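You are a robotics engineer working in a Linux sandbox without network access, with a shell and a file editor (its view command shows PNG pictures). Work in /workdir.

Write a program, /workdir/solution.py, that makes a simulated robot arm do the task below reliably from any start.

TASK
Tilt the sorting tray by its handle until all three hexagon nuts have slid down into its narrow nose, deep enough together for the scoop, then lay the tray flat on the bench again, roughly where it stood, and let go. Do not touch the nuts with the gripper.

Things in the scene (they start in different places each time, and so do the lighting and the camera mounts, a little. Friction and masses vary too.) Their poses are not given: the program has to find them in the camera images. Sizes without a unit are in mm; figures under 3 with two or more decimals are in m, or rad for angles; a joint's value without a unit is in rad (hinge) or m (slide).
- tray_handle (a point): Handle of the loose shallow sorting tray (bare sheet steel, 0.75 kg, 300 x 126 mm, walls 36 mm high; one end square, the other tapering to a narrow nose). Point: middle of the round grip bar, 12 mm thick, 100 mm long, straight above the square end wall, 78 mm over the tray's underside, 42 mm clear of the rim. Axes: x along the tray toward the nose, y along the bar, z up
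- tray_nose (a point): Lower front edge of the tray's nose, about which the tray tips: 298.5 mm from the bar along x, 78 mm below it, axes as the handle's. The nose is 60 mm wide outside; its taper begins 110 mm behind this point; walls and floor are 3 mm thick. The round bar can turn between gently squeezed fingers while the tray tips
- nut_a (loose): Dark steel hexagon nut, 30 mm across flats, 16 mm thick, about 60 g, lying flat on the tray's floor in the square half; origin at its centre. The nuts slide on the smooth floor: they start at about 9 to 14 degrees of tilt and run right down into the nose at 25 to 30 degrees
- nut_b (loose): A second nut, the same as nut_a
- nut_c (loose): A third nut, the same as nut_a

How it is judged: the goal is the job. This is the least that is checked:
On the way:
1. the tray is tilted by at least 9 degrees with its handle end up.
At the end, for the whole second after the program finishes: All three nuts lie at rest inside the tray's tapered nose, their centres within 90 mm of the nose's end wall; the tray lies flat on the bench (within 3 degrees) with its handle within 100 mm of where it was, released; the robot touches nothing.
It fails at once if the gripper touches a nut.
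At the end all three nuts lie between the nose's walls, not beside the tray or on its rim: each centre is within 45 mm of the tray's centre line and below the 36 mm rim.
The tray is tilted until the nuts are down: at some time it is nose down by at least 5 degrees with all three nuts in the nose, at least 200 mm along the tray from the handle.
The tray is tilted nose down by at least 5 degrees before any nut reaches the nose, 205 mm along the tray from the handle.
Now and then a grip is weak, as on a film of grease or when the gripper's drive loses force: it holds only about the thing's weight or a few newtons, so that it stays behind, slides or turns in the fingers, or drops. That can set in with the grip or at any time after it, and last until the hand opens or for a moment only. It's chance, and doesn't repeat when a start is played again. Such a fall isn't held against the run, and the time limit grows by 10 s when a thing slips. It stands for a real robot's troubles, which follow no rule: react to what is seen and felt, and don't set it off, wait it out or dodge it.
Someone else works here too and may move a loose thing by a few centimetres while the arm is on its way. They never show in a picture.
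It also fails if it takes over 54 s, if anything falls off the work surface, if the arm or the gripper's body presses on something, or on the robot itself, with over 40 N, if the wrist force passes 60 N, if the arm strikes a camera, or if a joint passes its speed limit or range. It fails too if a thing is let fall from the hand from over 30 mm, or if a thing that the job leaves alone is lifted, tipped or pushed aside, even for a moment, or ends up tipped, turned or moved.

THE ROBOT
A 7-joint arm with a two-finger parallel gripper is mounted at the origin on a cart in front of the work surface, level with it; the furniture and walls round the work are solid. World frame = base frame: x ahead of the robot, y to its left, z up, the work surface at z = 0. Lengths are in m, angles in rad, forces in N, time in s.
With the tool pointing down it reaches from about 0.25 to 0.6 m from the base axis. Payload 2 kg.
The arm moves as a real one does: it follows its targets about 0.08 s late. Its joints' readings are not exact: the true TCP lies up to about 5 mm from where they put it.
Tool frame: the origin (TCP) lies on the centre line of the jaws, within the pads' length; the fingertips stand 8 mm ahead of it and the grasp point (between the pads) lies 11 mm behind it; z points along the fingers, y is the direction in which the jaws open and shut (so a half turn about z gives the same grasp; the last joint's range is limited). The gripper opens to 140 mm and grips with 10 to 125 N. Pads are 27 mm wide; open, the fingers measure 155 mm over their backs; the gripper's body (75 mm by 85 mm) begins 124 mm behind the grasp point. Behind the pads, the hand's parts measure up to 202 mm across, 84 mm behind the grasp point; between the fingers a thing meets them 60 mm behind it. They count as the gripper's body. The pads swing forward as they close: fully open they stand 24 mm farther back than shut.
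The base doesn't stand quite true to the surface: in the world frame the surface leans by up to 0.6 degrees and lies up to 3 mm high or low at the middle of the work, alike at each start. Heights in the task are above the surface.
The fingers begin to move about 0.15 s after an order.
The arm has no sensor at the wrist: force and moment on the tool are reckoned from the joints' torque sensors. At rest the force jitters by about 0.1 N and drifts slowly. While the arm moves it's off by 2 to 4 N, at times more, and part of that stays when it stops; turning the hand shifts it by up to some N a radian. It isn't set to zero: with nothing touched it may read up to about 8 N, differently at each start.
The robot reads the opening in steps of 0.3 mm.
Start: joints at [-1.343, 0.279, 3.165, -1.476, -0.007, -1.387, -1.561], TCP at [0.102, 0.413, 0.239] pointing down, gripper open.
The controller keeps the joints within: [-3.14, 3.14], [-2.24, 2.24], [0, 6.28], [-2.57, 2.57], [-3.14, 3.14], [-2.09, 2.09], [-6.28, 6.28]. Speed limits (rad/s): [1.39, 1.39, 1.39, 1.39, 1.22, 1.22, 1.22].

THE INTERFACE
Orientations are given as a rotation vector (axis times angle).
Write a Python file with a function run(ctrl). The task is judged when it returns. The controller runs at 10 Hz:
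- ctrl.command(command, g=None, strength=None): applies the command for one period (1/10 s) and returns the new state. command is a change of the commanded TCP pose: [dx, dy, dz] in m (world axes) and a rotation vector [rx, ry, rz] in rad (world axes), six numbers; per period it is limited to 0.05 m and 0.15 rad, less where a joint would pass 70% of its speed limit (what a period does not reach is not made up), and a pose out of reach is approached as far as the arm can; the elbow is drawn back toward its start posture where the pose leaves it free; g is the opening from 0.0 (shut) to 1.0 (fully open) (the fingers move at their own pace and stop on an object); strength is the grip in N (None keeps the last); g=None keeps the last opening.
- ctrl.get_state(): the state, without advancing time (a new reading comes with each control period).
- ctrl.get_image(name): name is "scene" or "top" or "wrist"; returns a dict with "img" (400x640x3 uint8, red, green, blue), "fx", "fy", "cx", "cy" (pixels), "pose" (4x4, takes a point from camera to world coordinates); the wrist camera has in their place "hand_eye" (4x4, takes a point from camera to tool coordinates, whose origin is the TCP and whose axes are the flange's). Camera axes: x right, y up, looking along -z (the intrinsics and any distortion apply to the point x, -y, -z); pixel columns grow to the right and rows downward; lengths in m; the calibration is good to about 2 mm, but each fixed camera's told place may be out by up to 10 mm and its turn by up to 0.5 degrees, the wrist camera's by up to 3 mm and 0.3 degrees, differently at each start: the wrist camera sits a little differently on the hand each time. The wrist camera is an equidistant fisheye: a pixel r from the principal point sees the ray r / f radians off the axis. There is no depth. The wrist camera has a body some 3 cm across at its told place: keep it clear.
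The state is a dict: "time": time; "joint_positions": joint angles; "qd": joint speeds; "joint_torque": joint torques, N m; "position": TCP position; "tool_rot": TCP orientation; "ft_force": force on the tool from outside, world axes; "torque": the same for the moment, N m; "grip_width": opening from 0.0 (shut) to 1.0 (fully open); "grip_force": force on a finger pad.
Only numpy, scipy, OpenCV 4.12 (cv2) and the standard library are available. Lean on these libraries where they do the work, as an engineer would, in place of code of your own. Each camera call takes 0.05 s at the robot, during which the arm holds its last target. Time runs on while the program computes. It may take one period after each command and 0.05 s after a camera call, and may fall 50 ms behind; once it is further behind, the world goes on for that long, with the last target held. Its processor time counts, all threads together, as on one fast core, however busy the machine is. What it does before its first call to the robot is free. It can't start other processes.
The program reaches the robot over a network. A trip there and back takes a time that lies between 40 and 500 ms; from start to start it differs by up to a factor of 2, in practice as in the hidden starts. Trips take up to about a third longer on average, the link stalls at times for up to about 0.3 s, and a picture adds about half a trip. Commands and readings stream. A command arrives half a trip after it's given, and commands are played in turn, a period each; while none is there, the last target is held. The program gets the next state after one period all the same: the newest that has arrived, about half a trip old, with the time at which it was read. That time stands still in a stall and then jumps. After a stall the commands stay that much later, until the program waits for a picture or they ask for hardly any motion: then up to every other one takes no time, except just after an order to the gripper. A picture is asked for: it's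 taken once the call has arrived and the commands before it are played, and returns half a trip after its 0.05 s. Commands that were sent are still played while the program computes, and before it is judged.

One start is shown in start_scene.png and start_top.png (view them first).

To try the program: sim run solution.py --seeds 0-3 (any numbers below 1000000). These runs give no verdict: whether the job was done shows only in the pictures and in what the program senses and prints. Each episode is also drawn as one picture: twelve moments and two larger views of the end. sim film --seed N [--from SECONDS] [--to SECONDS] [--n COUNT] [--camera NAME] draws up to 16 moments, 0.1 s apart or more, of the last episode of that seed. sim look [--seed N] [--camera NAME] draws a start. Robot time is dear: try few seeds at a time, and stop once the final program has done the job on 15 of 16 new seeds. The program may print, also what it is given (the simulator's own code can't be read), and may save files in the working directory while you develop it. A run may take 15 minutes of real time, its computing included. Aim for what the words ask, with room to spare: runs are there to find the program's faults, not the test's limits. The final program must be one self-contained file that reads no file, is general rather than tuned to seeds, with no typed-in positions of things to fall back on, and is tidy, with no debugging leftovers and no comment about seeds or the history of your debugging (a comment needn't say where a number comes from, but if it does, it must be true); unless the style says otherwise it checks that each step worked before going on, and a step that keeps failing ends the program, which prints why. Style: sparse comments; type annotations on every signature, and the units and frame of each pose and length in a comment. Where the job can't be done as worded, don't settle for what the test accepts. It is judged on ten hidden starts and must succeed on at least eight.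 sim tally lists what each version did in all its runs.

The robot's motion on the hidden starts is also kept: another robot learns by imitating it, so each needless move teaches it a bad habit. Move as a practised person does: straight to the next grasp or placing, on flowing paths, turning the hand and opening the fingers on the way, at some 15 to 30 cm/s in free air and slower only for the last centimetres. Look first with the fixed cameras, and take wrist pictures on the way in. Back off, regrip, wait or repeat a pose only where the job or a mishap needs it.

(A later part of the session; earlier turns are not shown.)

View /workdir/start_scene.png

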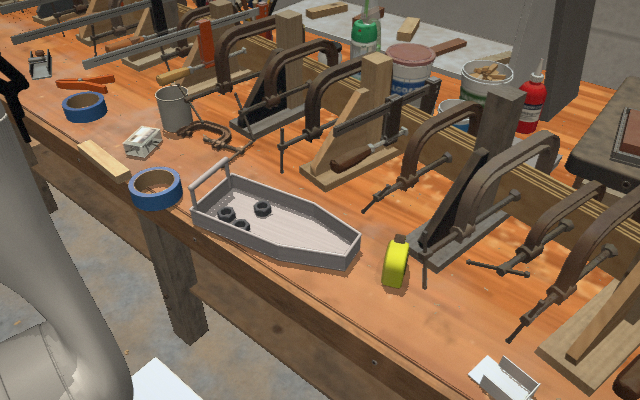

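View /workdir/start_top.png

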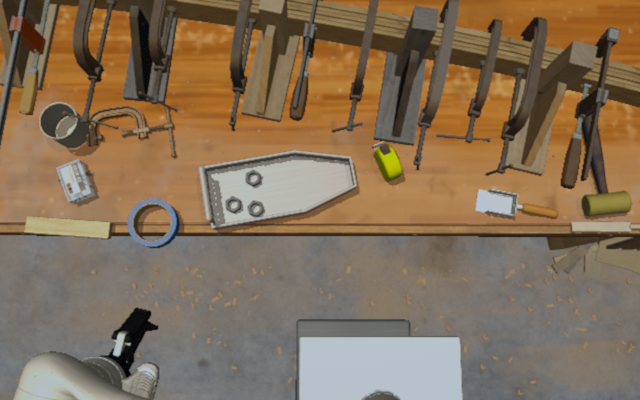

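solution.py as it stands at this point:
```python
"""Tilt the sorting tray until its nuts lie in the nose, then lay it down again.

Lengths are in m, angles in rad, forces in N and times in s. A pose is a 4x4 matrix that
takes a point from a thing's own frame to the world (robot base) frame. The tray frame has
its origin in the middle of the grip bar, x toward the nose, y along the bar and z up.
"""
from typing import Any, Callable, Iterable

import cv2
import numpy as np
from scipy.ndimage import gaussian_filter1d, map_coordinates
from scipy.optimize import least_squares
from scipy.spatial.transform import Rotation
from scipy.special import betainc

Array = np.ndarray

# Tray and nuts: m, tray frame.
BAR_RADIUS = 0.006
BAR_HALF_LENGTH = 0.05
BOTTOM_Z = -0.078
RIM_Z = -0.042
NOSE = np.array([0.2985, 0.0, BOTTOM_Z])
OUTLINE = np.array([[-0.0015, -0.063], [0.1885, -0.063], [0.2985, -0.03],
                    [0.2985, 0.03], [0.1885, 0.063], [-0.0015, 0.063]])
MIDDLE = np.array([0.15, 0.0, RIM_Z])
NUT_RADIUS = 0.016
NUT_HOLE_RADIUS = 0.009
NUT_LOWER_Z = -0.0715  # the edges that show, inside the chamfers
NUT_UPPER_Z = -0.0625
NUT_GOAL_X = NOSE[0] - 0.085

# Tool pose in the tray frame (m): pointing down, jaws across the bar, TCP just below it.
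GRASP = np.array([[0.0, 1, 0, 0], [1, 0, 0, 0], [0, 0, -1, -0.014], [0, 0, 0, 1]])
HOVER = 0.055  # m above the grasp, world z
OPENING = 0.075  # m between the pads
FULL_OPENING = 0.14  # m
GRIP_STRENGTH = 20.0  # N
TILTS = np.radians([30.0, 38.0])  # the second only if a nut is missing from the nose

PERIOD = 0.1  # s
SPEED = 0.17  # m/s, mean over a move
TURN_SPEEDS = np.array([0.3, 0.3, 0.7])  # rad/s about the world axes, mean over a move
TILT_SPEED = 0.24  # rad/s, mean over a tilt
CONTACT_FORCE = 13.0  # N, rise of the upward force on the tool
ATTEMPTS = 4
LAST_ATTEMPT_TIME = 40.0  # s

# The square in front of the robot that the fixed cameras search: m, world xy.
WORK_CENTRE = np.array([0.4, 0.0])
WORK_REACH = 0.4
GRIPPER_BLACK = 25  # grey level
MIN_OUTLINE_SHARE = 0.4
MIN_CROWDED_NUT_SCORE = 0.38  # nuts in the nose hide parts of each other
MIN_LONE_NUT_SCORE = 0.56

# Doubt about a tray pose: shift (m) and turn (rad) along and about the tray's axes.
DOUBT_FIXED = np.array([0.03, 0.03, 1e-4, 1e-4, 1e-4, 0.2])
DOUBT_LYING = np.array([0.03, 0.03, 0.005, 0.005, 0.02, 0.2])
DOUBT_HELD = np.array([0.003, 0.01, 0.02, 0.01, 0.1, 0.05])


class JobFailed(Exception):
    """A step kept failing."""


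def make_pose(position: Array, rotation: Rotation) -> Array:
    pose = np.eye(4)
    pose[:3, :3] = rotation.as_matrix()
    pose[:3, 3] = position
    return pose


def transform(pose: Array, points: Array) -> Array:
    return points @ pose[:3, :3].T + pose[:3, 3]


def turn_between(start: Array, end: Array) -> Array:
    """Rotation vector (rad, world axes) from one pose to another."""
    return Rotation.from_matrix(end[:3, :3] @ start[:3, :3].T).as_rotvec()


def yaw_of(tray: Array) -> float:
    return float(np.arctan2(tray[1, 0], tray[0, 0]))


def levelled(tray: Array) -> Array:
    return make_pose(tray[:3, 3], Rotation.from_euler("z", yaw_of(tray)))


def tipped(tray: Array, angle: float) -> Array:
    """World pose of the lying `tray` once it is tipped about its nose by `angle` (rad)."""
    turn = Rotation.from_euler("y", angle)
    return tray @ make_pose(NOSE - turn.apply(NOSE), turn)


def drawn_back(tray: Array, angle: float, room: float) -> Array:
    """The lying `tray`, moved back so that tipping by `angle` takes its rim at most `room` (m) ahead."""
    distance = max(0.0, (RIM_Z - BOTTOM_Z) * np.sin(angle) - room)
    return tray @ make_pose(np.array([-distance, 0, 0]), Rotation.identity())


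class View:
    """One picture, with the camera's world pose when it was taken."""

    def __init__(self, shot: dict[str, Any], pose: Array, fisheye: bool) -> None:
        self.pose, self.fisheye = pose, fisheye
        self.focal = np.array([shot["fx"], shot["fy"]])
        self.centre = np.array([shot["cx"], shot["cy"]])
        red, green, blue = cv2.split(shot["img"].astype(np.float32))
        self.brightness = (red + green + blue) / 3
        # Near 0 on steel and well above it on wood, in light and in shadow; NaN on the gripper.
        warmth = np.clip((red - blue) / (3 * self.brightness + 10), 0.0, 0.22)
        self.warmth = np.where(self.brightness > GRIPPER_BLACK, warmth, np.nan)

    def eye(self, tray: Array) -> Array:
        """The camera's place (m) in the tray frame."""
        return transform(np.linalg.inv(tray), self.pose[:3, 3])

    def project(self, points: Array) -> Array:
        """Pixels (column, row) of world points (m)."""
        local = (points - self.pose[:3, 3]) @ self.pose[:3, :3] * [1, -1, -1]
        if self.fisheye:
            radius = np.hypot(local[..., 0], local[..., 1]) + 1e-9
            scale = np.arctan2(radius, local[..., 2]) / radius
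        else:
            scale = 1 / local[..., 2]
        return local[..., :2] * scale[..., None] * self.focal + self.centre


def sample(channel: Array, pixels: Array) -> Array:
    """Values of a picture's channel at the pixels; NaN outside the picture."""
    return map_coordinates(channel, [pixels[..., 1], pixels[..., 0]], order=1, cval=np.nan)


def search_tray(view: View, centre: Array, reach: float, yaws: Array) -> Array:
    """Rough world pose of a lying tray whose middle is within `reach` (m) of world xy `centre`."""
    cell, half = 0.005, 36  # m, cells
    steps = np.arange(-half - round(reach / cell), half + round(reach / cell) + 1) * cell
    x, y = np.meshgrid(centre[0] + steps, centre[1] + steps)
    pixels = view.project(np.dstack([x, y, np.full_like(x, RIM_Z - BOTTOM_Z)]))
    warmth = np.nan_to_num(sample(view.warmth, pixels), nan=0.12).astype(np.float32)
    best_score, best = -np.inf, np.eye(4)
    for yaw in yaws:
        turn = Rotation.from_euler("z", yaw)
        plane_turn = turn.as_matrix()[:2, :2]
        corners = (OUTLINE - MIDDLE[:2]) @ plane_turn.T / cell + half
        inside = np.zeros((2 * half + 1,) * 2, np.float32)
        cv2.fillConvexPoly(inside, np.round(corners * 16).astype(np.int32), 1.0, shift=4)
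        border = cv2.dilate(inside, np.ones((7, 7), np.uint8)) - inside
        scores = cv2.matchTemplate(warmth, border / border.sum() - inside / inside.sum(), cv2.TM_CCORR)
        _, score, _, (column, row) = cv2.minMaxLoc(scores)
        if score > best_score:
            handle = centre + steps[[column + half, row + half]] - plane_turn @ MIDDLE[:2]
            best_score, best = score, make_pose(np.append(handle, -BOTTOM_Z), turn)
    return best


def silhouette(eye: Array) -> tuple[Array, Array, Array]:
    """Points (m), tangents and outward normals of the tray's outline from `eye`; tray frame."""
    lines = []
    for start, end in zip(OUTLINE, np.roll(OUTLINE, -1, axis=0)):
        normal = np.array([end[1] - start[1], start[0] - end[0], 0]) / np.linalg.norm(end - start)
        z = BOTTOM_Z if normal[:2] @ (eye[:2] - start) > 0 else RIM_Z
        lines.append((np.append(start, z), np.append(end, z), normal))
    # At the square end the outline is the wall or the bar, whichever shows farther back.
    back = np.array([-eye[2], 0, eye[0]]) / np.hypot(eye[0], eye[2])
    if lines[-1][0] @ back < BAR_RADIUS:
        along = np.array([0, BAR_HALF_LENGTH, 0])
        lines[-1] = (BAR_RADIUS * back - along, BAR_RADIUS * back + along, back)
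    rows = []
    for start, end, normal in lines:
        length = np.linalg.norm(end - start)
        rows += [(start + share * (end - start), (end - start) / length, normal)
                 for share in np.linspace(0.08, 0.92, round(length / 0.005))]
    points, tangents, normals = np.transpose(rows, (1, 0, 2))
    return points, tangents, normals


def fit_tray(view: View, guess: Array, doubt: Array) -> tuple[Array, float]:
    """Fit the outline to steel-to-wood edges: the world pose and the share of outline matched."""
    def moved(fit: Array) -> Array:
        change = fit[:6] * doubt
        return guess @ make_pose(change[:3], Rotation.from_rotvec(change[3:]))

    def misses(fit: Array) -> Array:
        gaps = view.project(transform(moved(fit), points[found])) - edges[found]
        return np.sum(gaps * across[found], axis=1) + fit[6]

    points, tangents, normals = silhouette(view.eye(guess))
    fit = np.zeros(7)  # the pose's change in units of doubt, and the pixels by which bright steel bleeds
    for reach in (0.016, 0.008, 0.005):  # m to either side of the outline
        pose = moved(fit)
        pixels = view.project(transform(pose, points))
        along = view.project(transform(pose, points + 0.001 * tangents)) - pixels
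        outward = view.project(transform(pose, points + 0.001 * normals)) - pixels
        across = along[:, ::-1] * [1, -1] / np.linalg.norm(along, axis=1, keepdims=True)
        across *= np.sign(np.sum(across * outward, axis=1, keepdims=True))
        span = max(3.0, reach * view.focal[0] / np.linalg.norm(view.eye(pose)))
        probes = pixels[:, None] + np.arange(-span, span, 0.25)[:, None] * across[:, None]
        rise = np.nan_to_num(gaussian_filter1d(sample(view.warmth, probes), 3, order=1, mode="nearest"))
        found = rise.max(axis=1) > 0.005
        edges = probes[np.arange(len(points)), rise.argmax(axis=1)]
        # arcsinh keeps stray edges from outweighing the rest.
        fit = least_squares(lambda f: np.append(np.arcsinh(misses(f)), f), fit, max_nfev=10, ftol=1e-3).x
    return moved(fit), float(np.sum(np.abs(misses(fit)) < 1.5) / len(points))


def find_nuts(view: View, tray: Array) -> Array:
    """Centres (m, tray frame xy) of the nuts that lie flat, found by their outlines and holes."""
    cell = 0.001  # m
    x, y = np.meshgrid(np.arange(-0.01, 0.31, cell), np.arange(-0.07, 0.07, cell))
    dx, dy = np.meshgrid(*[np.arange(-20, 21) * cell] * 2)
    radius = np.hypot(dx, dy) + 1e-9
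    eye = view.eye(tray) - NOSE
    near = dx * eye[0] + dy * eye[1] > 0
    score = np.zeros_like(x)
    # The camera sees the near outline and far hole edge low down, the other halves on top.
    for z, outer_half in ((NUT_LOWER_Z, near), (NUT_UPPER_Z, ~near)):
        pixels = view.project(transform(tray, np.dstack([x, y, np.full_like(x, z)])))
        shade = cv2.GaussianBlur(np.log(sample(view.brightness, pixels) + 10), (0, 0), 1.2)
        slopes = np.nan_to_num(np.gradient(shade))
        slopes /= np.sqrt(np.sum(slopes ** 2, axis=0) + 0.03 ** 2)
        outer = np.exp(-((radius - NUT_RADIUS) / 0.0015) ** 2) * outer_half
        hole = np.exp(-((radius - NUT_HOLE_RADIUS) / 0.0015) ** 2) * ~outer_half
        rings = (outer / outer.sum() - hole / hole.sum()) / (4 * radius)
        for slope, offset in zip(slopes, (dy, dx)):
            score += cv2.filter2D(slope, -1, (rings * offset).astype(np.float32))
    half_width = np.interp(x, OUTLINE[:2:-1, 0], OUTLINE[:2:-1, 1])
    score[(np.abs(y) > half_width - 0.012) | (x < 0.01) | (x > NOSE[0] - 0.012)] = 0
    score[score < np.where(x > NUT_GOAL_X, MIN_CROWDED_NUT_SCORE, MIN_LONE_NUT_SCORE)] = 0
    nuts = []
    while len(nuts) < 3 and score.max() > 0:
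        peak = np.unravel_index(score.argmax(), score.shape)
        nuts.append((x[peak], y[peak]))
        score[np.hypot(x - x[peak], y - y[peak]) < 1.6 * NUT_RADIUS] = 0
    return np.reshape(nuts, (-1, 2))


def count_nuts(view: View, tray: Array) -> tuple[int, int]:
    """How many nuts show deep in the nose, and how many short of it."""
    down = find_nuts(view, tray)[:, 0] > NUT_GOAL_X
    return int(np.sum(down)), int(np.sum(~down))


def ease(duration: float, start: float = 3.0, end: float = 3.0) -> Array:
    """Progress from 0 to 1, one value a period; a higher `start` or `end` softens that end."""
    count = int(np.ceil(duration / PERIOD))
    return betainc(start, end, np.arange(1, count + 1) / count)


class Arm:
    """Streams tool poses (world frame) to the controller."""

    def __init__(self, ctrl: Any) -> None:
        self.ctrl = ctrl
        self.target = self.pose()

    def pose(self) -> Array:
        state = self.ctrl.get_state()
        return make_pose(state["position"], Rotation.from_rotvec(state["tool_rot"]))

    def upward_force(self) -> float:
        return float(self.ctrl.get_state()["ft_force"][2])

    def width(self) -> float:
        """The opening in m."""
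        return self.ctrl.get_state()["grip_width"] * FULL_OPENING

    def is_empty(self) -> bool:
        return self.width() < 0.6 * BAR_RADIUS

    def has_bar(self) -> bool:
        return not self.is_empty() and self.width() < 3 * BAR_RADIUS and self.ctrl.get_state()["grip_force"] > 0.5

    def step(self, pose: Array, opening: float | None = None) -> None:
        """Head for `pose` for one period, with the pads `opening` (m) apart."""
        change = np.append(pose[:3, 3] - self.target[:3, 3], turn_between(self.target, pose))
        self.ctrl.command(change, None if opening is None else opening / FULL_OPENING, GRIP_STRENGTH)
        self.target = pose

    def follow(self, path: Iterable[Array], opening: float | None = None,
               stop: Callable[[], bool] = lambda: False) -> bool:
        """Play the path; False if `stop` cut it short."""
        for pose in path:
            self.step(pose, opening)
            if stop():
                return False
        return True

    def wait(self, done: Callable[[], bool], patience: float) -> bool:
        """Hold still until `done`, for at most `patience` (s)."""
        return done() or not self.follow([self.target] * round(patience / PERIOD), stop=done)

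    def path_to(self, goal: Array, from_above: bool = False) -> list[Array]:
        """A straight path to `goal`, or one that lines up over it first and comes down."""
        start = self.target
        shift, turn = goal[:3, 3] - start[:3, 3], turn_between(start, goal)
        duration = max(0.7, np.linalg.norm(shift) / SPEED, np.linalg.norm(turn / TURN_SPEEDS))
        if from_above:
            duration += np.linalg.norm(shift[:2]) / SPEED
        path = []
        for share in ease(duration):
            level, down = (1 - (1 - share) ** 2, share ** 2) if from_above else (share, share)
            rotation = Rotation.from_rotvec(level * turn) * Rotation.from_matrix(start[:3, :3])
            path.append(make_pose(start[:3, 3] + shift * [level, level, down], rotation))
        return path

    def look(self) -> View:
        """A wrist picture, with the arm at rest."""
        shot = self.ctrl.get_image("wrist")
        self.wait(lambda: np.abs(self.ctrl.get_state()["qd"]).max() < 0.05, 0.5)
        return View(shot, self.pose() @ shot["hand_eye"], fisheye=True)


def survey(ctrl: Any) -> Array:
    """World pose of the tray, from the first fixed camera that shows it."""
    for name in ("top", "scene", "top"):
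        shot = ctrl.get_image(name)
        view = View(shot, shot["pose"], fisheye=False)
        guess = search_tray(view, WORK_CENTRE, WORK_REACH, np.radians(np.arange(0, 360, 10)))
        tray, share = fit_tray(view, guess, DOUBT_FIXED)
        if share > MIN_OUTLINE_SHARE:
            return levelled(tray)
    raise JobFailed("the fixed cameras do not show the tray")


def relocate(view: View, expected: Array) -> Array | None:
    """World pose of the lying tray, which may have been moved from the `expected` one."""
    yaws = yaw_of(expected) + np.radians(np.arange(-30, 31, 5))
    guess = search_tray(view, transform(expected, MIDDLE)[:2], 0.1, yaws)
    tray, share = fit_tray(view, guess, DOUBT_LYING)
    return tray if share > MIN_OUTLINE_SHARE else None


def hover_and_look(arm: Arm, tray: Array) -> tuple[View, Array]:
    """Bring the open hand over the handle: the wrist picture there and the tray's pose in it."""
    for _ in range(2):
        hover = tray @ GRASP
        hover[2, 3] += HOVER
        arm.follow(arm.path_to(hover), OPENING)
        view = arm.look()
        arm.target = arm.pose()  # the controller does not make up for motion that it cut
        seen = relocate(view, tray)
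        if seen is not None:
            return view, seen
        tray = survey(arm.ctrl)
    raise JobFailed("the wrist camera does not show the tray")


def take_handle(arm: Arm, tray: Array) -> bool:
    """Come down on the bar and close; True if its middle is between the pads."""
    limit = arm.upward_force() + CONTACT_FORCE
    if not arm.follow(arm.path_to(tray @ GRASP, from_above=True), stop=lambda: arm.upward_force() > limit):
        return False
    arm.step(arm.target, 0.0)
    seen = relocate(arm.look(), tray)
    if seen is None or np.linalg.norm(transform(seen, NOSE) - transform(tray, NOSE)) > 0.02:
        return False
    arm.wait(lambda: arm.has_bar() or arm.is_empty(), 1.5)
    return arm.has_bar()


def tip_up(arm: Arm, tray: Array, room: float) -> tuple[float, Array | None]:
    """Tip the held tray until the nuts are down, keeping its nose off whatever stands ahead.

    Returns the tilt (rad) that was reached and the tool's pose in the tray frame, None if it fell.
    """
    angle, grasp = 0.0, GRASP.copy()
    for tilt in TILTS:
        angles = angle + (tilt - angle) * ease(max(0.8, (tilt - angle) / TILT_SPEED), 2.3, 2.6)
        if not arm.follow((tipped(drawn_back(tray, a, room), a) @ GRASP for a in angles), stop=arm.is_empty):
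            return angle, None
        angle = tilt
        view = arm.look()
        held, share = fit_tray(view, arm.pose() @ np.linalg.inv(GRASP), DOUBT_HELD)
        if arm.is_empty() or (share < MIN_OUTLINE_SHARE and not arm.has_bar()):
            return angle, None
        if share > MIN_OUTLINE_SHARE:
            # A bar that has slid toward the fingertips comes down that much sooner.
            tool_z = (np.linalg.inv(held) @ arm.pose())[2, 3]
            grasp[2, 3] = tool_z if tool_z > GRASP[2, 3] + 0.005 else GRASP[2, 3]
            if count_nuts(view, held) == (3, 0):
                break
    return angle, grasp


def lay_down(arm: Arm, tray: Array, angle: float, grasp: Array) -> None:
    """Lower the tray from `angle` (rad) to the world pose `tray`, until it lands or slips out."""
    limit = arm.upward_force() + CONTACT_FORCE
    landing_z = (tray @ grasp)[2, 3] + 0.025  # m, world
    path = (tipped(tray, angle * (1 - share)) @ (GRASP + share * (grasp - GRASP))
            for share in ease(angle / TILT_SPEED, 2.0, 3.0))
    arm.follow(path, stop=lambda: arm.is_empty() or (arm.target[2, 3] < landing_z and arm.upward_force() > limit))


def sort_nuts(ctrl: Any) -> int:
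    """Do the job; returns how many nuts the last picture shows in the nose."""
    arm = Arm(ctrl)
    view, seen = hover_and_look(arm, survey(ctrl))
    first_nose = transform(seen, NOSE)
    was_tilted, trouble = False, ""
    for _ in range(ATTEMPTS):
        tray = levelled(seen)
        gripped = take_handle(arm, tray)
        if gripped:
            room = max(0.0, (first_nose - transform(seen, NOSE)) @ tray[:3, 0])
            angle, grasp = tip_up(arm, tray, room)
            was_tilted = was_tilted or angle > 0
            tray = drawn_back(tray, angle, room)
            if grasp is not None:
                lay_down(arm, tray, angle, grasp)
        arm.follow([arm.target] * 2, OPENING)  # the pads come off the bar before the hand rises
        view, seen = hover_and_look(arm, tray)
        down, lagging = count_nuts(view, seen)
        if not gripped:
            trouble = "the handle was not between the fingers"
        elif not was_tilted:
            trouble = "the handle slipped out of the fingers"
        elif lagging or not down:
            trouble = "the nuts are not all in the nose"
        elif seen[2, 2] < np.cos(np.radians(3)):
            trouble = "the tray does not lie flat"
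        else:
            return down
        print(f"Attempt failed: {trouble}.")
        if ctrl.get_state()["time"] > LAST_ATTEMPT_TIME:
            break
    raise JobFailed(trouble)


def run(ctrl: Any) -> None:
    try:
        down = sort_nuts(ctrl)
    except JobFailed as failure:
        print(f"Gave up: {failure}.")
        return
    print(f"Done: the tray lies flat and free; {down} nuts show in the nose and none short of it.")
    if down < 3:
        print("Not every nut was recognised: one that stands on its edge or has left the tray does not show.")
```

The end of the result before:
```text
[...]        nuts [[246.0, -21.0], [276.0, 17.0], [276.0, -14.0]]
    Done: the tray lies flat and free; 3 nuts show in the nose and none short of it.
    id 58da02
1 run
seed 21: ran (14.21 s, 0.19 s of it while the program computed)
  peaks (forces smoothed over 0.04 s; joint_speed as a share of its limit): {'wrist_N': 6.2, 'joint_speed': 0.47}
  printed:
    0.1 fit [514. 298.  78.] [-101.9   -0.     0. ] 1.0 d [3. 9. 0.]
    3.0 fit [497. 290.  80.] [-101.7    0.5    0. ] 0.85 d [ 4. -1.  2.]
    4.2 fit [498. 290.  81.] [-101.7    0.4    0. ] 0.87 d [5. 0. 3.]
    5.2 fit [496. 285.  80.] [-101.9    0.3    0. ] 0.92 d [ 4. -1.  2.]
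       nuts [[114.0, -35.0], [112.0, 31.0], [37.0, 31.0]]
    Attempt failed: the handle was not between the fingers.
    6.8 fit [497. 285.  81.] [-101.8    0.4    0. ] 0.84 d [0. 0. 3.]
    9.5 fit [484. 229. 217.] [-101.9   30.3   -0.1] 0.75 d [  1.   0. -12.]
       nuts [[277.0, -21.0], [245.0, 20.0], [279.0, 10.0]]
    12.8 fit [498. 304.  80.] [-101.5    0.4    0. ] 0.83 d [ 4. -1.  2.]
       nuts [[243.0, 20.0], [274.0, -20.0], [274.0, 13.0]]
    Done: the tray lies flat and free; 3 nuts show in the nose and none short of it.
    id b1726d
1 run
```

```bash
cd /workdir; python3 - <<'E'
import pickle,numpy as np
np.set_printoptions(suppress=True,linewidth=200)
for f,a,b in (('8f2312',8.6,11.4),('58da02',5.5,11.8)):
  L,S=pickle.load(open(f'data/r_{f}.pkl','rb'));print(f)
  for c,g,s in L:
    if a<s['time']<b: print(round(s['time'],2),g and round(g,2),(c[:3]*1e3).round(1),s['position'].round(4),s['ft_force'].round(1),round(s['grip_width']*140,1),round(s['grip_force'],1))
E
```

```text
8f2312
8.63 None [ -0.   -0.4 -14.6] [0.4455 0.2531 0.0993] [0.4 1.9 1. ] 75.1 0.0
8.73 None [-0.  -0.1 -8.6] [0.4453 0.2521 0.0849] [0.9 1.9 0.8] 75.1 0.0
8.84 None [-0.  -0.  -1.7] [0.4447 0.2515 0.0711] [ 0.4  2.5 -0.3] 75.1 0.0
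8.93 0.0 [0. 0. 0.] [0.4443 0.2512 0.0651] [ 0.2  2.3 -1.9] 75.1 0.0
9.21 None [0. 0. 0.] [0.4448 0.2516 0.0641] [ 0.9  2.2 -1. ] 44.2 0.0
9.31 None [0. 0. 0.] [0.4448 0.2516 0.0643] [ 0.7  2.1 -0.8] 19.2 0.0
9.41 None [0. 0. 0.] [0.4449 0.2518 0.0644] [ 0.6  2.4 -1.1] 10.7 22.1
9.51 None [ 0.  -0.1  0.7] [0.4448 0.2519 0.0644] [ 0.6  2.3 -1. ] 10.7 22.1
9.61 None [ 0.  -0.2  2.4] [0.4448 0.2518 0.0645] [ 0.9  2.6 -2.6] 10.7 22.0
9.72 None [ 0.1 -0.5  4.3] [0.4445 0.2518 0.0655] [ 0.3  2.6 -2.2] 11.0 15.5
9.81 None [ 0.1 -0.8  6.1] [0.4442 0.2518 0.0682] [-0.3  3.1 -3.4] 11.0 14.3
9.91 None [ 0.2 -1.2  7.6] [0.4441 0.2516 0.073 ] [-0.3  3.2 -3.7] 11.0 13.1
10.01 None [ 0.3 -1.6  8.9] [0.4442 0.2508 0.0796] [-0.4  4.5 -2.7] 11.0 11.6
10.12 None [ 0.4 -2.1 10. ] [0.4449 0.2497 0.0891] [-0.4  0.8 18.1] 4.2 14.0
10.21 None [ 0.5 -2.7 10.6] [0.446  0.2474 0.0982] [ 0.9  0.7 -0.7] 0.0 0.0
10.32 0.54 [0. 0. 0.] [0.446  0.2443 0.1087] [ 1.5  1.6 -1.9] 0.0 0.0
10.42 0.54 [0. 0. 0.] [0.4474 0.2418 0.1151] [ 0.6 -0.5 -0.4] 0.0 0.0
10.52 0.54 [-0.   0.2  0.1] [0.4473 0.2417 0.1155] [ 0.4  0.5 -1.1] 14.0 0.0
10.62 0.54 [-0.2  1.1  0.5] [0.4469 0.242  0.1152] [ 0.5  0.5 -0.9] 39.0 0.0
10.71 0.54 [-0.4  2.   1. ] [0.4466 0.2423 0.1152] [ 0.6  0.1 -0.9] 62.1 0.0
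10.81 0.54 [-0.4  2.4  1.2] [0.4464 0.2433 0.1157] [-0.2  0.6 -1.3] 75.1 0.0
10.91 0.54 [-0.4  2.   1. ] [0.446  0.2456 0.1167] [1.5 1.3 0.3] 75.1 0.0
11.01 0.54 [-0.2  1.1  0.5] [0.4454 0.2486 0.118 ] [ 1.9  2.3 -0.7] 75.1 0.0
11.11 0.54 [-0.   0.2  0.1] [0.4449 0.2512 0.1189] [ 1.1  2.1 -1.3] 75.1 0.0
58da02
5.51 None [ 0.  -4.7  9.5] [0.4481 0.2473 0.1503] [ 7.5 -4.1 -5.4] 10.7 21.8
5.61 None [ 0.  -4.7  8.6] [0.4483 0.2426 0.1603] [ 8.2 -3.4 -5.8] 10.7 21.8
5.71 None [ 0.  -4.5  7.6] [0.4485 0.2379 0.1695] [ 8.3 -3.7 -6.4] 10.7 21.9
5.81 None [ 0.  -4.1  6.4] [0.4487 0.2332 0.1777] [ 7.  -4.5 -6.4] 10.7 21.9
5.9 0.13 [ 0.  -3.5  5.2] [0.4488 0.2286 0.1839] [ 7.  -5.7 -6.1] 10.7 21.9
6.01 0.13 [ 0.  -2.9  4. ] [0.449  0.2247 0.1905] [ 7.8 -5.3 -6. ] 10.7 21.9
6.11 0.0 [ 0.  -2.1  2.9] [0.4496 0.2224 0.1964] [ 7.9 -3.8  0.6] 18.2 0.0
6.21 None [ 0.  -1.3  1.8] [0.4501 0.2205 0.2011] [ 8.5 -4.5  0.9] 18.2 0.0
6.3 None [ 0.  -0.6  0.8] [0.4502 0.219  0.2035] [ 7.7 -4.3  2.1] 4.2 0.0
6.41 None [ 0.  -0.1  0.2] [0.4502 0.2179 0.2051] [ 7.9 -3.9  1.8] 0.0 0.0
6.5 0.54 [0. 0. 0.] [0.4502 0.2176 0.2056] [ 8.  -4.2  1.7] 0.0 0.0
6.61 0.54 [0. 0. 0.] [0.4502 0.2176 0.2058] [ 7.9 -4.5  1.7] 0.0 0.0
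6.71 0.54 [-0.   0.1 -0.1] [0.4501 0.2177 0.2058] [ 8.  -4.3  1.7] 16.2 0.0
6.81 0.54 [-0.   0.5 -0.9] [0.4501 0.2179 0.2057] [ 8.  -4.3  1.7] 40.9 0.0
6.91 0.54 [-0.   1.3 -2.1] [0.4501 0.2181 0.2051] [ 8.  -4.7  1.5] 66.0 0.0
7.01 0.54 [-0.   2.2 -3.5] [0.4502 0.2188 0.2037] [ 7.5 -4.6  2. ] 75.1 0.0
7.11 0.54 [-0.   3.2 -5. ] [0.4503 0.2203 0.2009] [ 7.3 -5.5  1.8] 75.1 0.0
7.21 0.54 [-0.   4.  -6.4] [0.4502 0.223  0.1966] [ 7.1 -5.3  2.1] 75.1 0.0
7.31 0.54 [-0.1  4.8 -7.6] [0.4502 0.2265 0.1909] [ 6.9 -5.1  0.9] 75.1 0.0
7.41 0.54 [-0.1  5.3 -8.4] [0.4501 0.2309 0.1839] [ 7.8 -4.9  0.9] 75.1 0.0
7.51 0.54 [-0.1  5.6 -8.9] [0.45  0.236 0.176] [ 6.5 -3.8  1.5] 75.1 0.0
7.61 0.54 [-0.1  5.6 -8.9] [0.4499 0.2416 0.1674] [ 8.3 -4.3  0. ] 75.1 0.0
7.71 0.54 [-0.1  5.3 -8.4] [0.4497 0.2473 0.1586] [ 7.3 -3.2  0.5] 75.1 0.0
7.81 0.54 [-0.1  4.8 -7.6] [0.4496 0.253  0.15  ] [ 8.4 -2.5  1.8] 75.1 0.0
7.91 0.54 [-0.   4.  -6.4] [0.4495 0.2582 0.1419] [ 9.1 -4.1  1.3] 75.1 0.0
8.01 0.54 [-0.   3.2 -5. ] [0.4494 0.2628 0.1349] [ 8.2 -3.1  1. ] 75.1 0.0
8.11 0.54 [-0.   2.2 -3.5] [0.4492 0.2666 0.129 ] [ 8.7 -2.   0.9] 75.1 0.0
8.21 0.54 [-0.   1.3 -2.1] [0.4491 0.2694 0.1247] [ 8.4 -2.3  1. ] 75.1 0.0
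8.31 0.54 [-0.   0.5 -0.9] [0.449  0.2711 0.1218] [ 6.6 -2.8  0.4] 75.1 0.0
8.41 0.54 [-0.   0.1 -0.1] [0.4491 0.272  0.1204] [ 7.3 -3.4  0.5] 75.1 0.0
8.74 None [-0.  -0.2 -0. ] [0.4494 0.2719 0.12  ] [ 7.3 -3.4  0.3] 75.1 0.0
8.84 None [-0.1 -1.1 -0.6] [0.4495 0.2717 0.1201] [ 7.5 -3.4  0.4] 75.1 0.0
8.94 None [-0.1 -1.9 -3.6] [0.4494 0.2711 0.1198] [ 7.2 -3.6  0.4] 75.1 0.0
9.04 None [-0.1 -1.8 -9.5] [0.4495 0.2698 0.1179] [ 7.5 -4.2  0.9] 75.1 0.0
9.14 None [ -0.1  -1.2 -15. ] [0.4497 0.2681 0.1117] [ 7.7 -3.7  0.9] 75.1 0.0
9.24 None [ -0.   -0.4 -15.2] [0.4497 0.2666 0.0997] [ 7.8 -2.6  1.4] 75.1 0.0
9.34 None [-0.  -0.1 -9. ] [0.4495 0.2656 0.0844] [ 8.2 -3.6  1.8] 75.1 0.0
9.44 None [-0.  -0.  -1.7] [0.4489 0.265  0.0717] [ 9.  -3.6  1.1] 75.1 0.0
9.54 0.0 [0. 0. 0.] [0.4485 0.2647 0.0657] [ 8.8 -2.7  1.1] 75.1 0.0
9.81 None [0. 0. 0.] [0.449  0.2651 0.0653] [ 8.9 -2.8  1.5] 42.2 0.0
9.91 None [0. 0. 0.] [0.4491 0.2651 0.0654] [ 8.9 -2.7  1.5] 17.2 0.0
10.01 None [0. 0. 0.] [0.4491 0.2655 0.0656] [ 8.8 -2.4  1.6] 10.7 22.4
10.11 None [ 0.  -0.1  0.7] [0.4491 0.2655 0.0656] [ 8.8 -2.3  1.6] 10.7 22.4
10.21 None [ 0.  -0.2  2.4] [0.4491 0.2655 0.0657] [ 9.4 -1.8 -0.4] 10.7 22.3
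10.31 None [ 0.  -0.5  4.3] [0.4486 0.2655 0.0668] [ 8.9 -1.3 -1.2] 10.7 21.7
10.41 None [ 0.  -0.8  6.1] [0.4483 0.2655 0.0699] [ 8.8 -1.2 -0.9] 10.4 20.5
10.5 None [ 0.  -1.2  7.6] [0.4481 0.2652 0.0745] [ 8.  -1.2 -2.6] 10.4 19.4
10.61 None [ 0.  -1.6  8.9] [0.4481 0.2642 0.0817] [ 8.3 -1.3 -2.2] 10.4 19.4
10.71 None [ 0.  -2.2 10. ] [0.4499 0.2631 0.0924] [ 9.  -2.4  1.7] 0.6 0.0
10.81 0.54 [0. 0. 0.] [0.4493 0.2603 0.101 ] [ 6.3 -4.   1. ] 0.0 0.0
10.91 0.54 [0. 0. 0.] [0.45  0.258 0.106] [ 7.1 -3.8  1.1] 0.0 0.0
11.01 0.54 [-0.   0.2  0.4] [0.4498 0.258  0.1061] [ 6.8 -2.9  0.6] 16.2 0.0
11.11 0.54 [-0.   0.8  1.8] [0.4494 0.2583 0.1059] [ 6.1 -3.9  0.7] 40.9 0.0
11.21 0.54 [-0.   1.5  3.4] [0.4493 0.2585 0.1067] [ 6.2 -3.9  1.1] 66.0 0.0
11.31 0.54 [-0.   1.7  4. ] [0.4492 0.2594 0.1091] [ 6.6 -3.7  1.1] 75.1 0.0
11.41 0.54 [-0.   1.5  3.4] [0.4492 0.2611 0.1128] [ 7.6 -4.1  0.9] 75.1 0.0
11.51 0.54 [-0.   0.8  1.8] [0.4492 0.2633 0.1166] [ 7.9 -3.1  0. ] 75.1 0.0
11.61 0.54 [-0.   0.2  0.4] [0.4491 0.2651 0.1193] [ 8.1 -2.1  0.3] 75.1 0.0
```

```bash
cd /workdir; python3 - <<'E'
s=open('solution.py').read()
def rep(a,b):
    global s
    assert a in s,a
    s=s.replace(a,b)
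rep("    view, seen = hover_and_look(arm, survey(ctrl))","    _, seen = hover_and_look(arm, survey(ctrl))")
rep("    while len(nuts) < 3 and","    while len(nuts) < NUT_COUNT and")
rep("== (3, 0)","== (NUT_COUNT, 0)");rep("if down < 3:","if down < NUT_COUNT:")
rep("NUT_GOAL_X = NOSE[0] - 0.085\n","NUT_GOAL_X = NOSE[0] - 0.085\nNUT_COUNT = 3\n")
rep("first_nose = transform(seen, NOSE)\n","first_nose = transform(seen, NOSE)  # m, world\n")
rep("@ tray[:3, 0])\n","@ tray[:3, 0])  # m, tray x\n")
rep('''        self.target = self.pose()

''','''        self.target = self.pose()  # the commanded tool pose

''')
rep('''def levelled(tray: Array) -> Array:
''','''def levelled(tray: Array) -> Array:
    """The tray's world pose without its pitch and roll."""
''')
open('solution.py','w').write(s)
E
awk 'length>120' solution.py; sed -n 15,62p solution.py; sim run solution.py --seeds 100-107
```

```bash
cd /workdir; sim run solution.py --seeds 108-115
```

```text

Array = np.ndarray

# Tray and nuts: m, tray frame.
BAR_RADIUS = 0.006
BAR_HALF_LENGTH = 0.05
BOTTOM_Z = -0.078
RIM_Z = -0.042
NOSE = np.array([0.2985, 0.0, BOTTOM_Z])
OUTLINE = np.array([[-0.0015, -0.063], [0.1885, -0.063], [0.2985, -0.03],
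                    [0.2985, 0.03], [0.1885, 0.063], [-0.0015, 0.063]])
MIDDLE = np.array([0.15, 0.0, RIM_Z])
NUT_RADIUS = 0.016
NUT_HOLE_RADIUS = 0.009
NUT_LOWER_Z = -0.0715  # the edges that show, inside the chamfers
NUT_UPPER_Z = -0.0625
NUT_GOAL_X = NOSE[0] - 0.085
NUT_COUNT = 3

# Tool pose in the tray frame (m): pointing down, jaws across the bar, TCP just below it.
GRASP = np.array([[0.0, 1, 0, 0], [1, 0, 0, 0], [0, 0, -1, -0.014], [0, 0, 0, 1]])
HOVER = 0.055  # m above the grasp, world z
OPENING = 0.075  # m between the pads
FULL_OPENING = 0.14  # m
GRIP_STRENGTH = 20.0  # N
TILTS = np.radians([30.0, 38.0])  # the second only if a nut is missing from the nose

PERIOD = 0.1  # s
SPEED = 0.17  # m/s, mean over a move
TURN_SPEEDS = np.array([0.3, 0.3, 0.7])  # rad/s about the world axes, mean over a move
TILT_SPEED = 0.24  # rad/s, mean over a tilt
CONTACT_FORCE = 13.0  # N, rise of the upward force on the tool
ATTEMPTS = 4
LAST_ATTEMPT_TIME = 40.0  # s

# The square in front of the robot that the fixed cameras search: m, world xy.
WORK_CENTRE = np.array([0.4, 0.0])
WORK_REACH = 0.4
GRIPPER_BLACK = 25  # grey level
MIN_OUTLINE_SHARE = 0.4
MIN_CROWDED_NUT_SCORE = 0.38  # nuts in the nose hide parts of each other
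MIN_LONE_NUT_SCORE = 0.56

# Doubt about a tray pose: shift (m) and turn (rad) along and about the tray's axes.
DOUBT_FIXED = np.array([0.03, 0.03, 1e-4, 1e-4, 1e-4, 0.2])
DOUBT_LYING = np.array([0.03, 0.03, 0.005, 0.005, 0.02, 0.2])
DOUBT_HELD = np.array([0.003, 0.01, 0.02, 0.01, 0.1, 0.05])

seed 100: ran (11.47 s, 0.08 s of it while the program computed)
  peaks (forces smoothed over 0.04 s; joint_speed as a share of its limit): {'wrist_N': 6.09, 'joint_speed': 0.48}
  printed:
    Done: the tray lies flat and free; 3 nuts show in the nose and none short of it.
seed 101: ran (11.57 s, 0.26 s of it while the program computed)
  peaks (forces smoothed over 0.04 s; joint_speed as a share of its limit): {'wrist_N': 6.93, 'joint_speed': 0.45}
  printed:
    Done: the tray lies flat and free; 3 nuts show in the nose and none short of it.
seed 102: ran (11.47 s, 0.07 s of it while the program computed)
  peaks (forces smoothed over 0.04 s; joint_speed as a share of its limit): {'wrist_N': 6.17, 'joint_speed': 0.51}
  printed:
    Done: the tray lies flat and free; 3 nuts show in the nose and none short of it.
seed 103: ran (11.05 s, 0.16 s of it while the program computed)
  peaks (forces smoothed over 0.04 s; joint_speed as a share of its limit): {'wrist_N': 5.59, 'joint_speed': 0.47}
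  printed:
    Done: the tray lies flat and free; 3 nuts show in the nose and none short of it.
seed 104: ran (11.36 s, 0.14 s of it while the program computed)
  peaks (forces smoothed over 0.04 s; joint_speed as a share of its limit): {'wrist_N': 6.84, 'joint_speed': 0.47}
  printed:
    Done: the tray lies flat and free; 3 nuts show in the nose and none short of it.
seed 105: ran (11.16 s, 0.07 s of it while the program computed)
  peaks (forces smoothed over 0.04 s; joint_speed as a share of its limit): {'wrist_N': 6.37, 'joint_speed': 0.45}
  printed:
    Done: the tray lies flat and free; 3 nuts show in the nose and none short of it.
seed 106: ran (12.89 s, 0.12 s of it while the program computed)
  peaks (forces smoothed over 0.04 s; joint_speed as a share of its limit): {'wrist_N': 6.36, 'joint_speed': 0.52}
  printed:
    Done: the tray lies flat and free; 3 nuts show in the nose and none short of it.
seed 107: ran (11.76 s, 0.17 s of it while the program computed)
  peaks (forces smoothed over 0.04 s; joint_speed as a share of its limit): {'wrist_N': 7.32, 'joint_speed': 0.53}
  printed:
    Done: the tray lies flat and free; 3 nuts show in the nose and none short of it.
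seed 100 drawn, picture: /workdir/pics/film_38_100.png
seed 101 drawn, picture: /workdir/pics/film_38_101.png
seed 102 drawn, picture: /workdir/pics/film_38_102.png
seed 103 drawn, picture: /workdir/pics/film_38_103.png
seed 104 drawn, picture: /workdir/pics/film_38_104.png
seed 105 drawn, picture: /workdir/pics/film_38_105.png
seed 106 drawn, picture: /workdir/pics/film_38_106.png
seed 107 drawn, picture: /workdir/pics/film_38_107.png
8 run
```

```text
seed 108: ran (11.34 s, 0.07 s of it while the program computed)
  peaks (forces smoothed over 0.04 s; joint_speed as a share of its limit): {'wrist_N': 6.55, 'joint_speed': 0.47}
  printed:
    Done: the tray lies flat and free; 3 nuts show in the nose and none short of it.
seed 109: ran (11.27 s, 0.22 s of it while the program computed)
  peaks (forces smoothed over 0.04 s; joint_speed as a share of its limit): {'wrist_N': 6.82, 'joint_speed': 0.48}
  printed:
    Done: the tray lies flat and free; 3 nuts show in the nose and none short of it.
seed 110: ran (16.34 s, 0.25 s of it while the program computed)
  peaks (forces smoothed over 0.04 s; joint_speed as a share of its limit): {'wrist_N': 11.58, 'joint_speed': 0.49}
  printed:
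    Attempt failed: the handle slipped out of the fingers.
    Done: the tray lies flat and free; 3 nuts show in the nose and none short of it.
seed 111: ran (11.27 s, 0.24 s of it while the program computed)
  peaks (forces smoothed over 0.04 s; joint_speed as a share of its limit): {'wrist_N': 6.33, 'joint_speed': 0.49}
  printed:
    Done: the tray lies flat and free; 3 nuts show in the nose and none short of it.
seed 112: ran (11.33 s, 0.05 s of it while the program computed)
  peaks (forces smoothed over 0.04 s; joint_speed as a share of its limit): {'wrist_N': 6.36, 'joint_speed': 0.5}
  printed:
    Done: the tray lies flat and free; 3 nuts show in the nose and none short of it.
seed 113: ran (11.27 s, 0.12 s of it while the program computed)
  peaks (forces smoothed over 0.04 s; joint_speed as a share of its limit): {'wrist_N': 6.5, 'joint_speed': 0.51}
  printed:
    Done: the tray lies flat and free; 3 nuts show in the nose and none short of it.
seed 114: ran (11.28 s, 0.06 s of it while the program computed)
  peaks (forces smoothed over 0.04 s; joint_speed as a share of its limit): {'wrist_N': 6.23, 'joint_speed': 0.46}
  printed:
    Done: the tray lies flat and free; 3 nuts show in the nose and none short of it.
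seed 115: ran (11.72 s, 0.32 s of it while the program computed)
  peaks (forces smoothed over 0.04 s; joint_speed as a share of its limit): {'wrist_N': 5.95, 'joint_speed': 0.49}
  printed:
    Done: the tray lies flat and free; 3 nuts show in the nose and none short of it.
seed 108 drawn, picture: /workdir/pics/film_46_108.png
seed 109 drawn, picture: /workdir/pics/film_46_109.png
seed 110 drawn, picture: /workdir/pics/film_46_110.png
seed 111 drawn, picture: /workdir/pics/film_46_111.png
seed 112 drawn, picture: /workdir/pics/film_46_112.png
seed 113 drawn, picture: /workdir/pics/film_46_113.png
seed 114 drawn, picture: /workdir/pics/film_46_114.png
seed 115 drawn, picture: /workdir/pics/film_46_115.png
8 run
```

```bash
cd /workdir; python3 - <<'E'
import cv2,numpy as np,glob
a=[]
for s in range(100,116):
    im=cv2.imread(glob.glob(f'pics/film_*_{s}.png')[0])[810:980,20:420].copy();cv2.putText(im,str(s),(5,18),0,.6,(255,255,255),2);a.append(im)
cv2.imwrite('m.png',np.vstack([np.hstack(a[i:i+4]) for i in range(0,16,4)]))
cv2.imwrite('w.png',np.vstack([cv2.imread(glob.glob(f'pics/film_*_{s}.png')[0])[:675] for s in (106,110)]))
E
sim tally
```

View /workdir/m.png

View /workdir/w.png

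```text
version 1, cap.py: 1 runs, on seeds 0; peak wrist force 0 N, highest fall 0 mm, largest shift of a thing to be left alone 0 mm
version 2, cap.py: 5 runs, on seeds 1-5; peak wrist force 0 N, highest fall 0 mm, largest shift of a thing to be left alone 0 mm
version 3, p1.py: 2 runs, on seeds 0-1; peak wrist force 6 N, highest fall 6 mm, largest shift of a thing to be left alone 0 mm
version 4, dev.py: 16 runs, on seeds 2-17; peak wrist force 10 N, highest fall 7 mm, largest shift of a thing to be left alone 0 mm
version 5, dev.py: 1 runs, on seeds 17; peak wrist force 6 N, highest fall 6 mm, largest shift of a thing to be left alone 0 mm
version 6, devA.py: 1 runs, on seeds 14; peak wrist force 6 N, highest fall 40 mm, largest shift of a thing to be left alone 0 mm
version 7, devB.py: 1 runs, on seeds 8; peak wrist force 15 N, highest fall 16 mm, largest shift of a thing to be left alone 0 mm
version 8, devA.py: 1 runs, on seeds 14; peak wrist force 8 N, highest fall 40 mm, largest shift of a thing to be left alone 0 mm
version 9, devB.py: 1 runs, on seeds 20; peak wrist force 11 N, highest fall 26 mm, largest shift of a thing to be left alone 0 mm
version 10, devC.py: 1 runs, on seeds 21; peak wrist force 6 N, highest fall 5 mm, largest shift of a thing to be left alone 0 mm
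version 11, solution.py as it stands: 16 runs, on seeds 100-115; peak wrist force 12 N, highest fall 7 mm, largest shift of a thing to be left alone 0 mm
```

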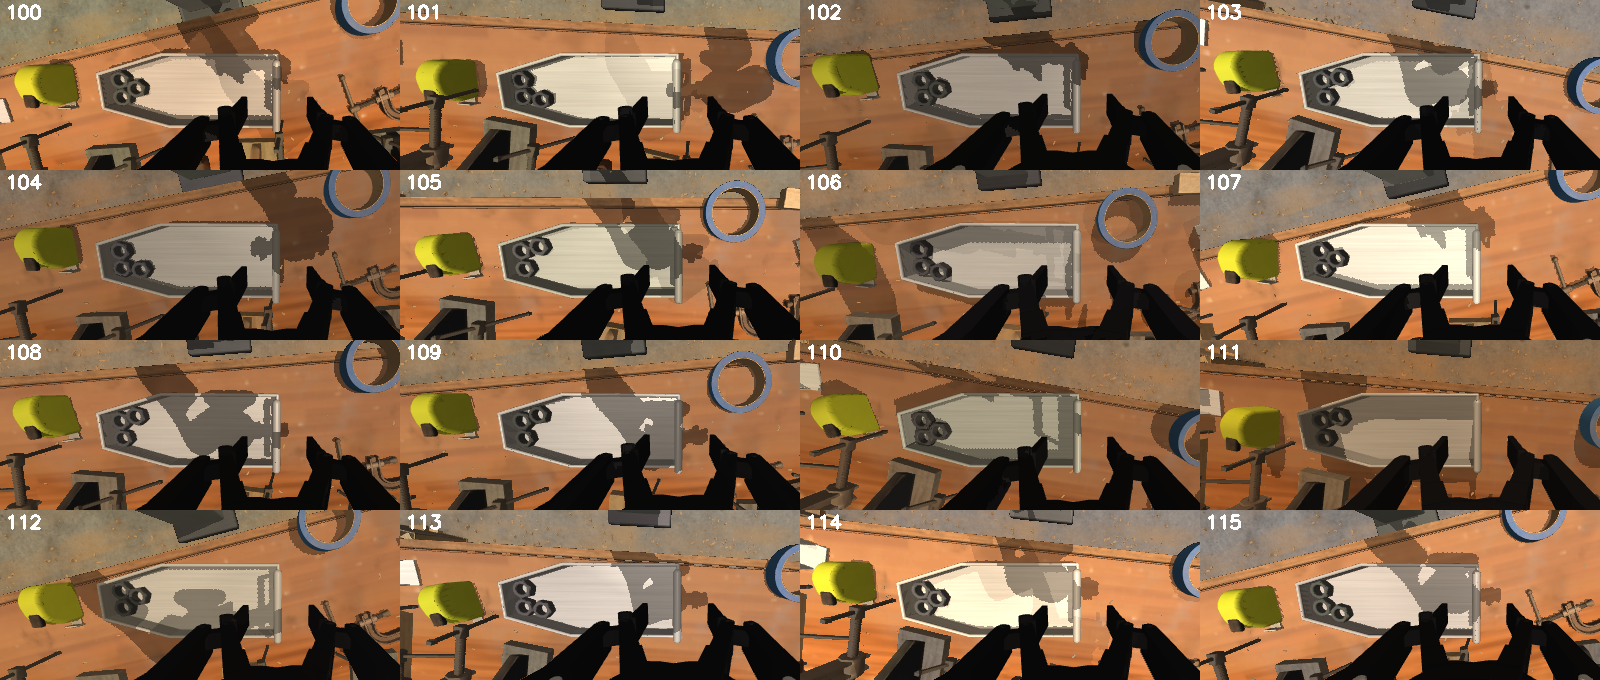

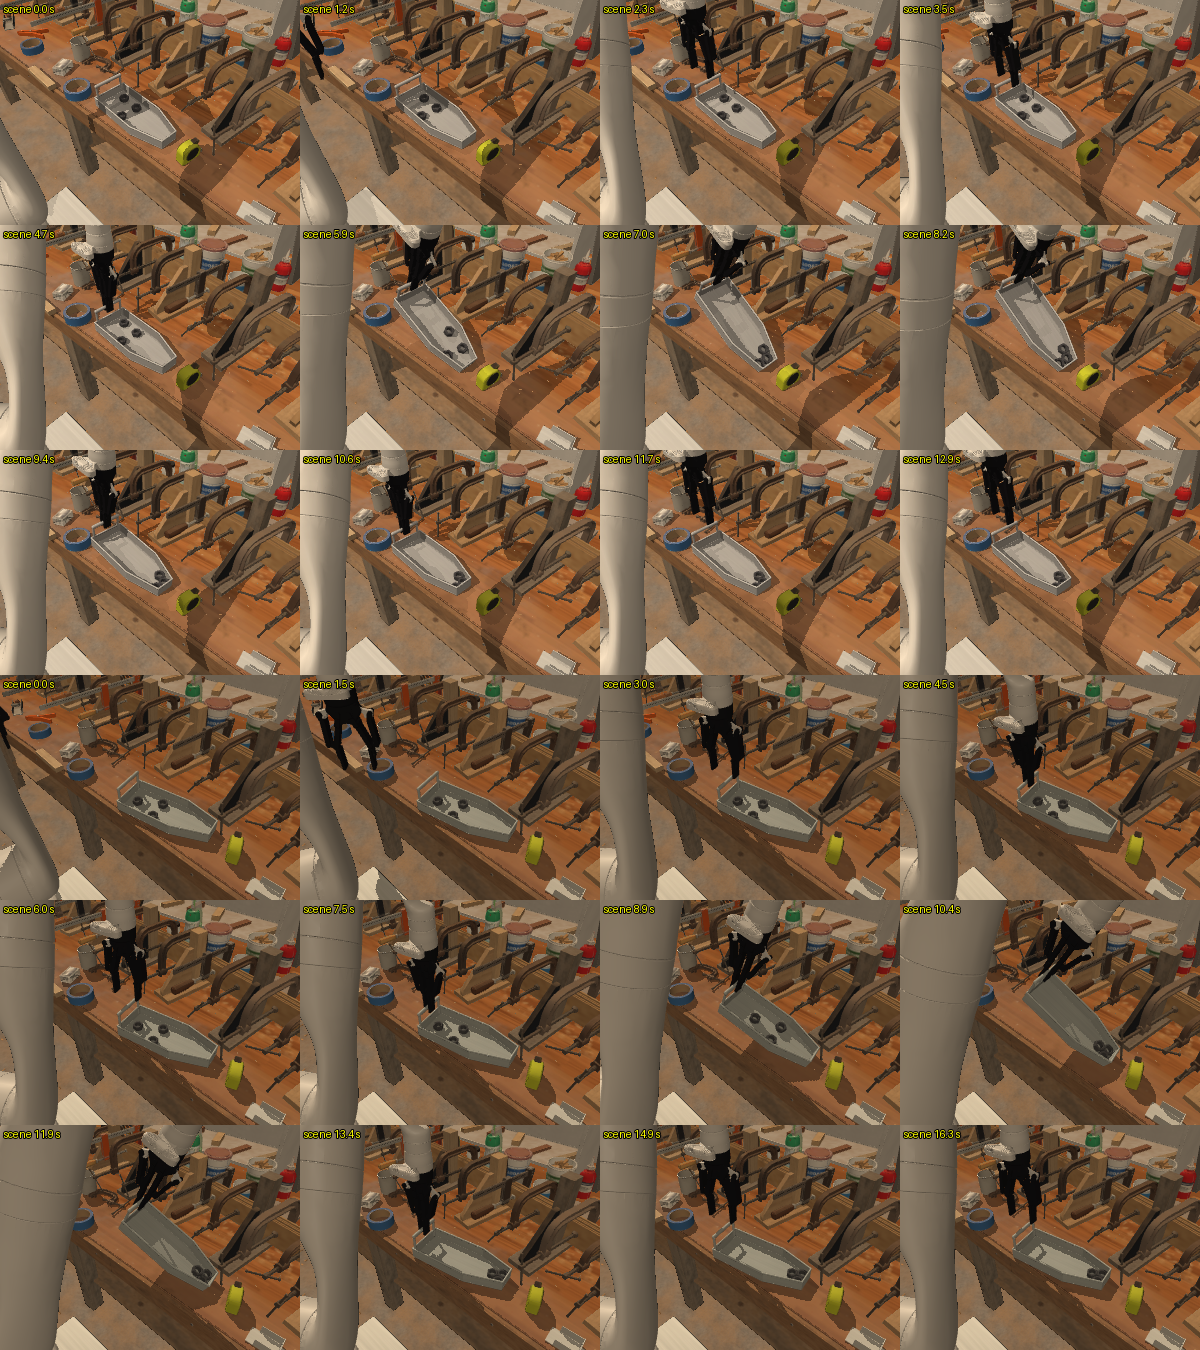

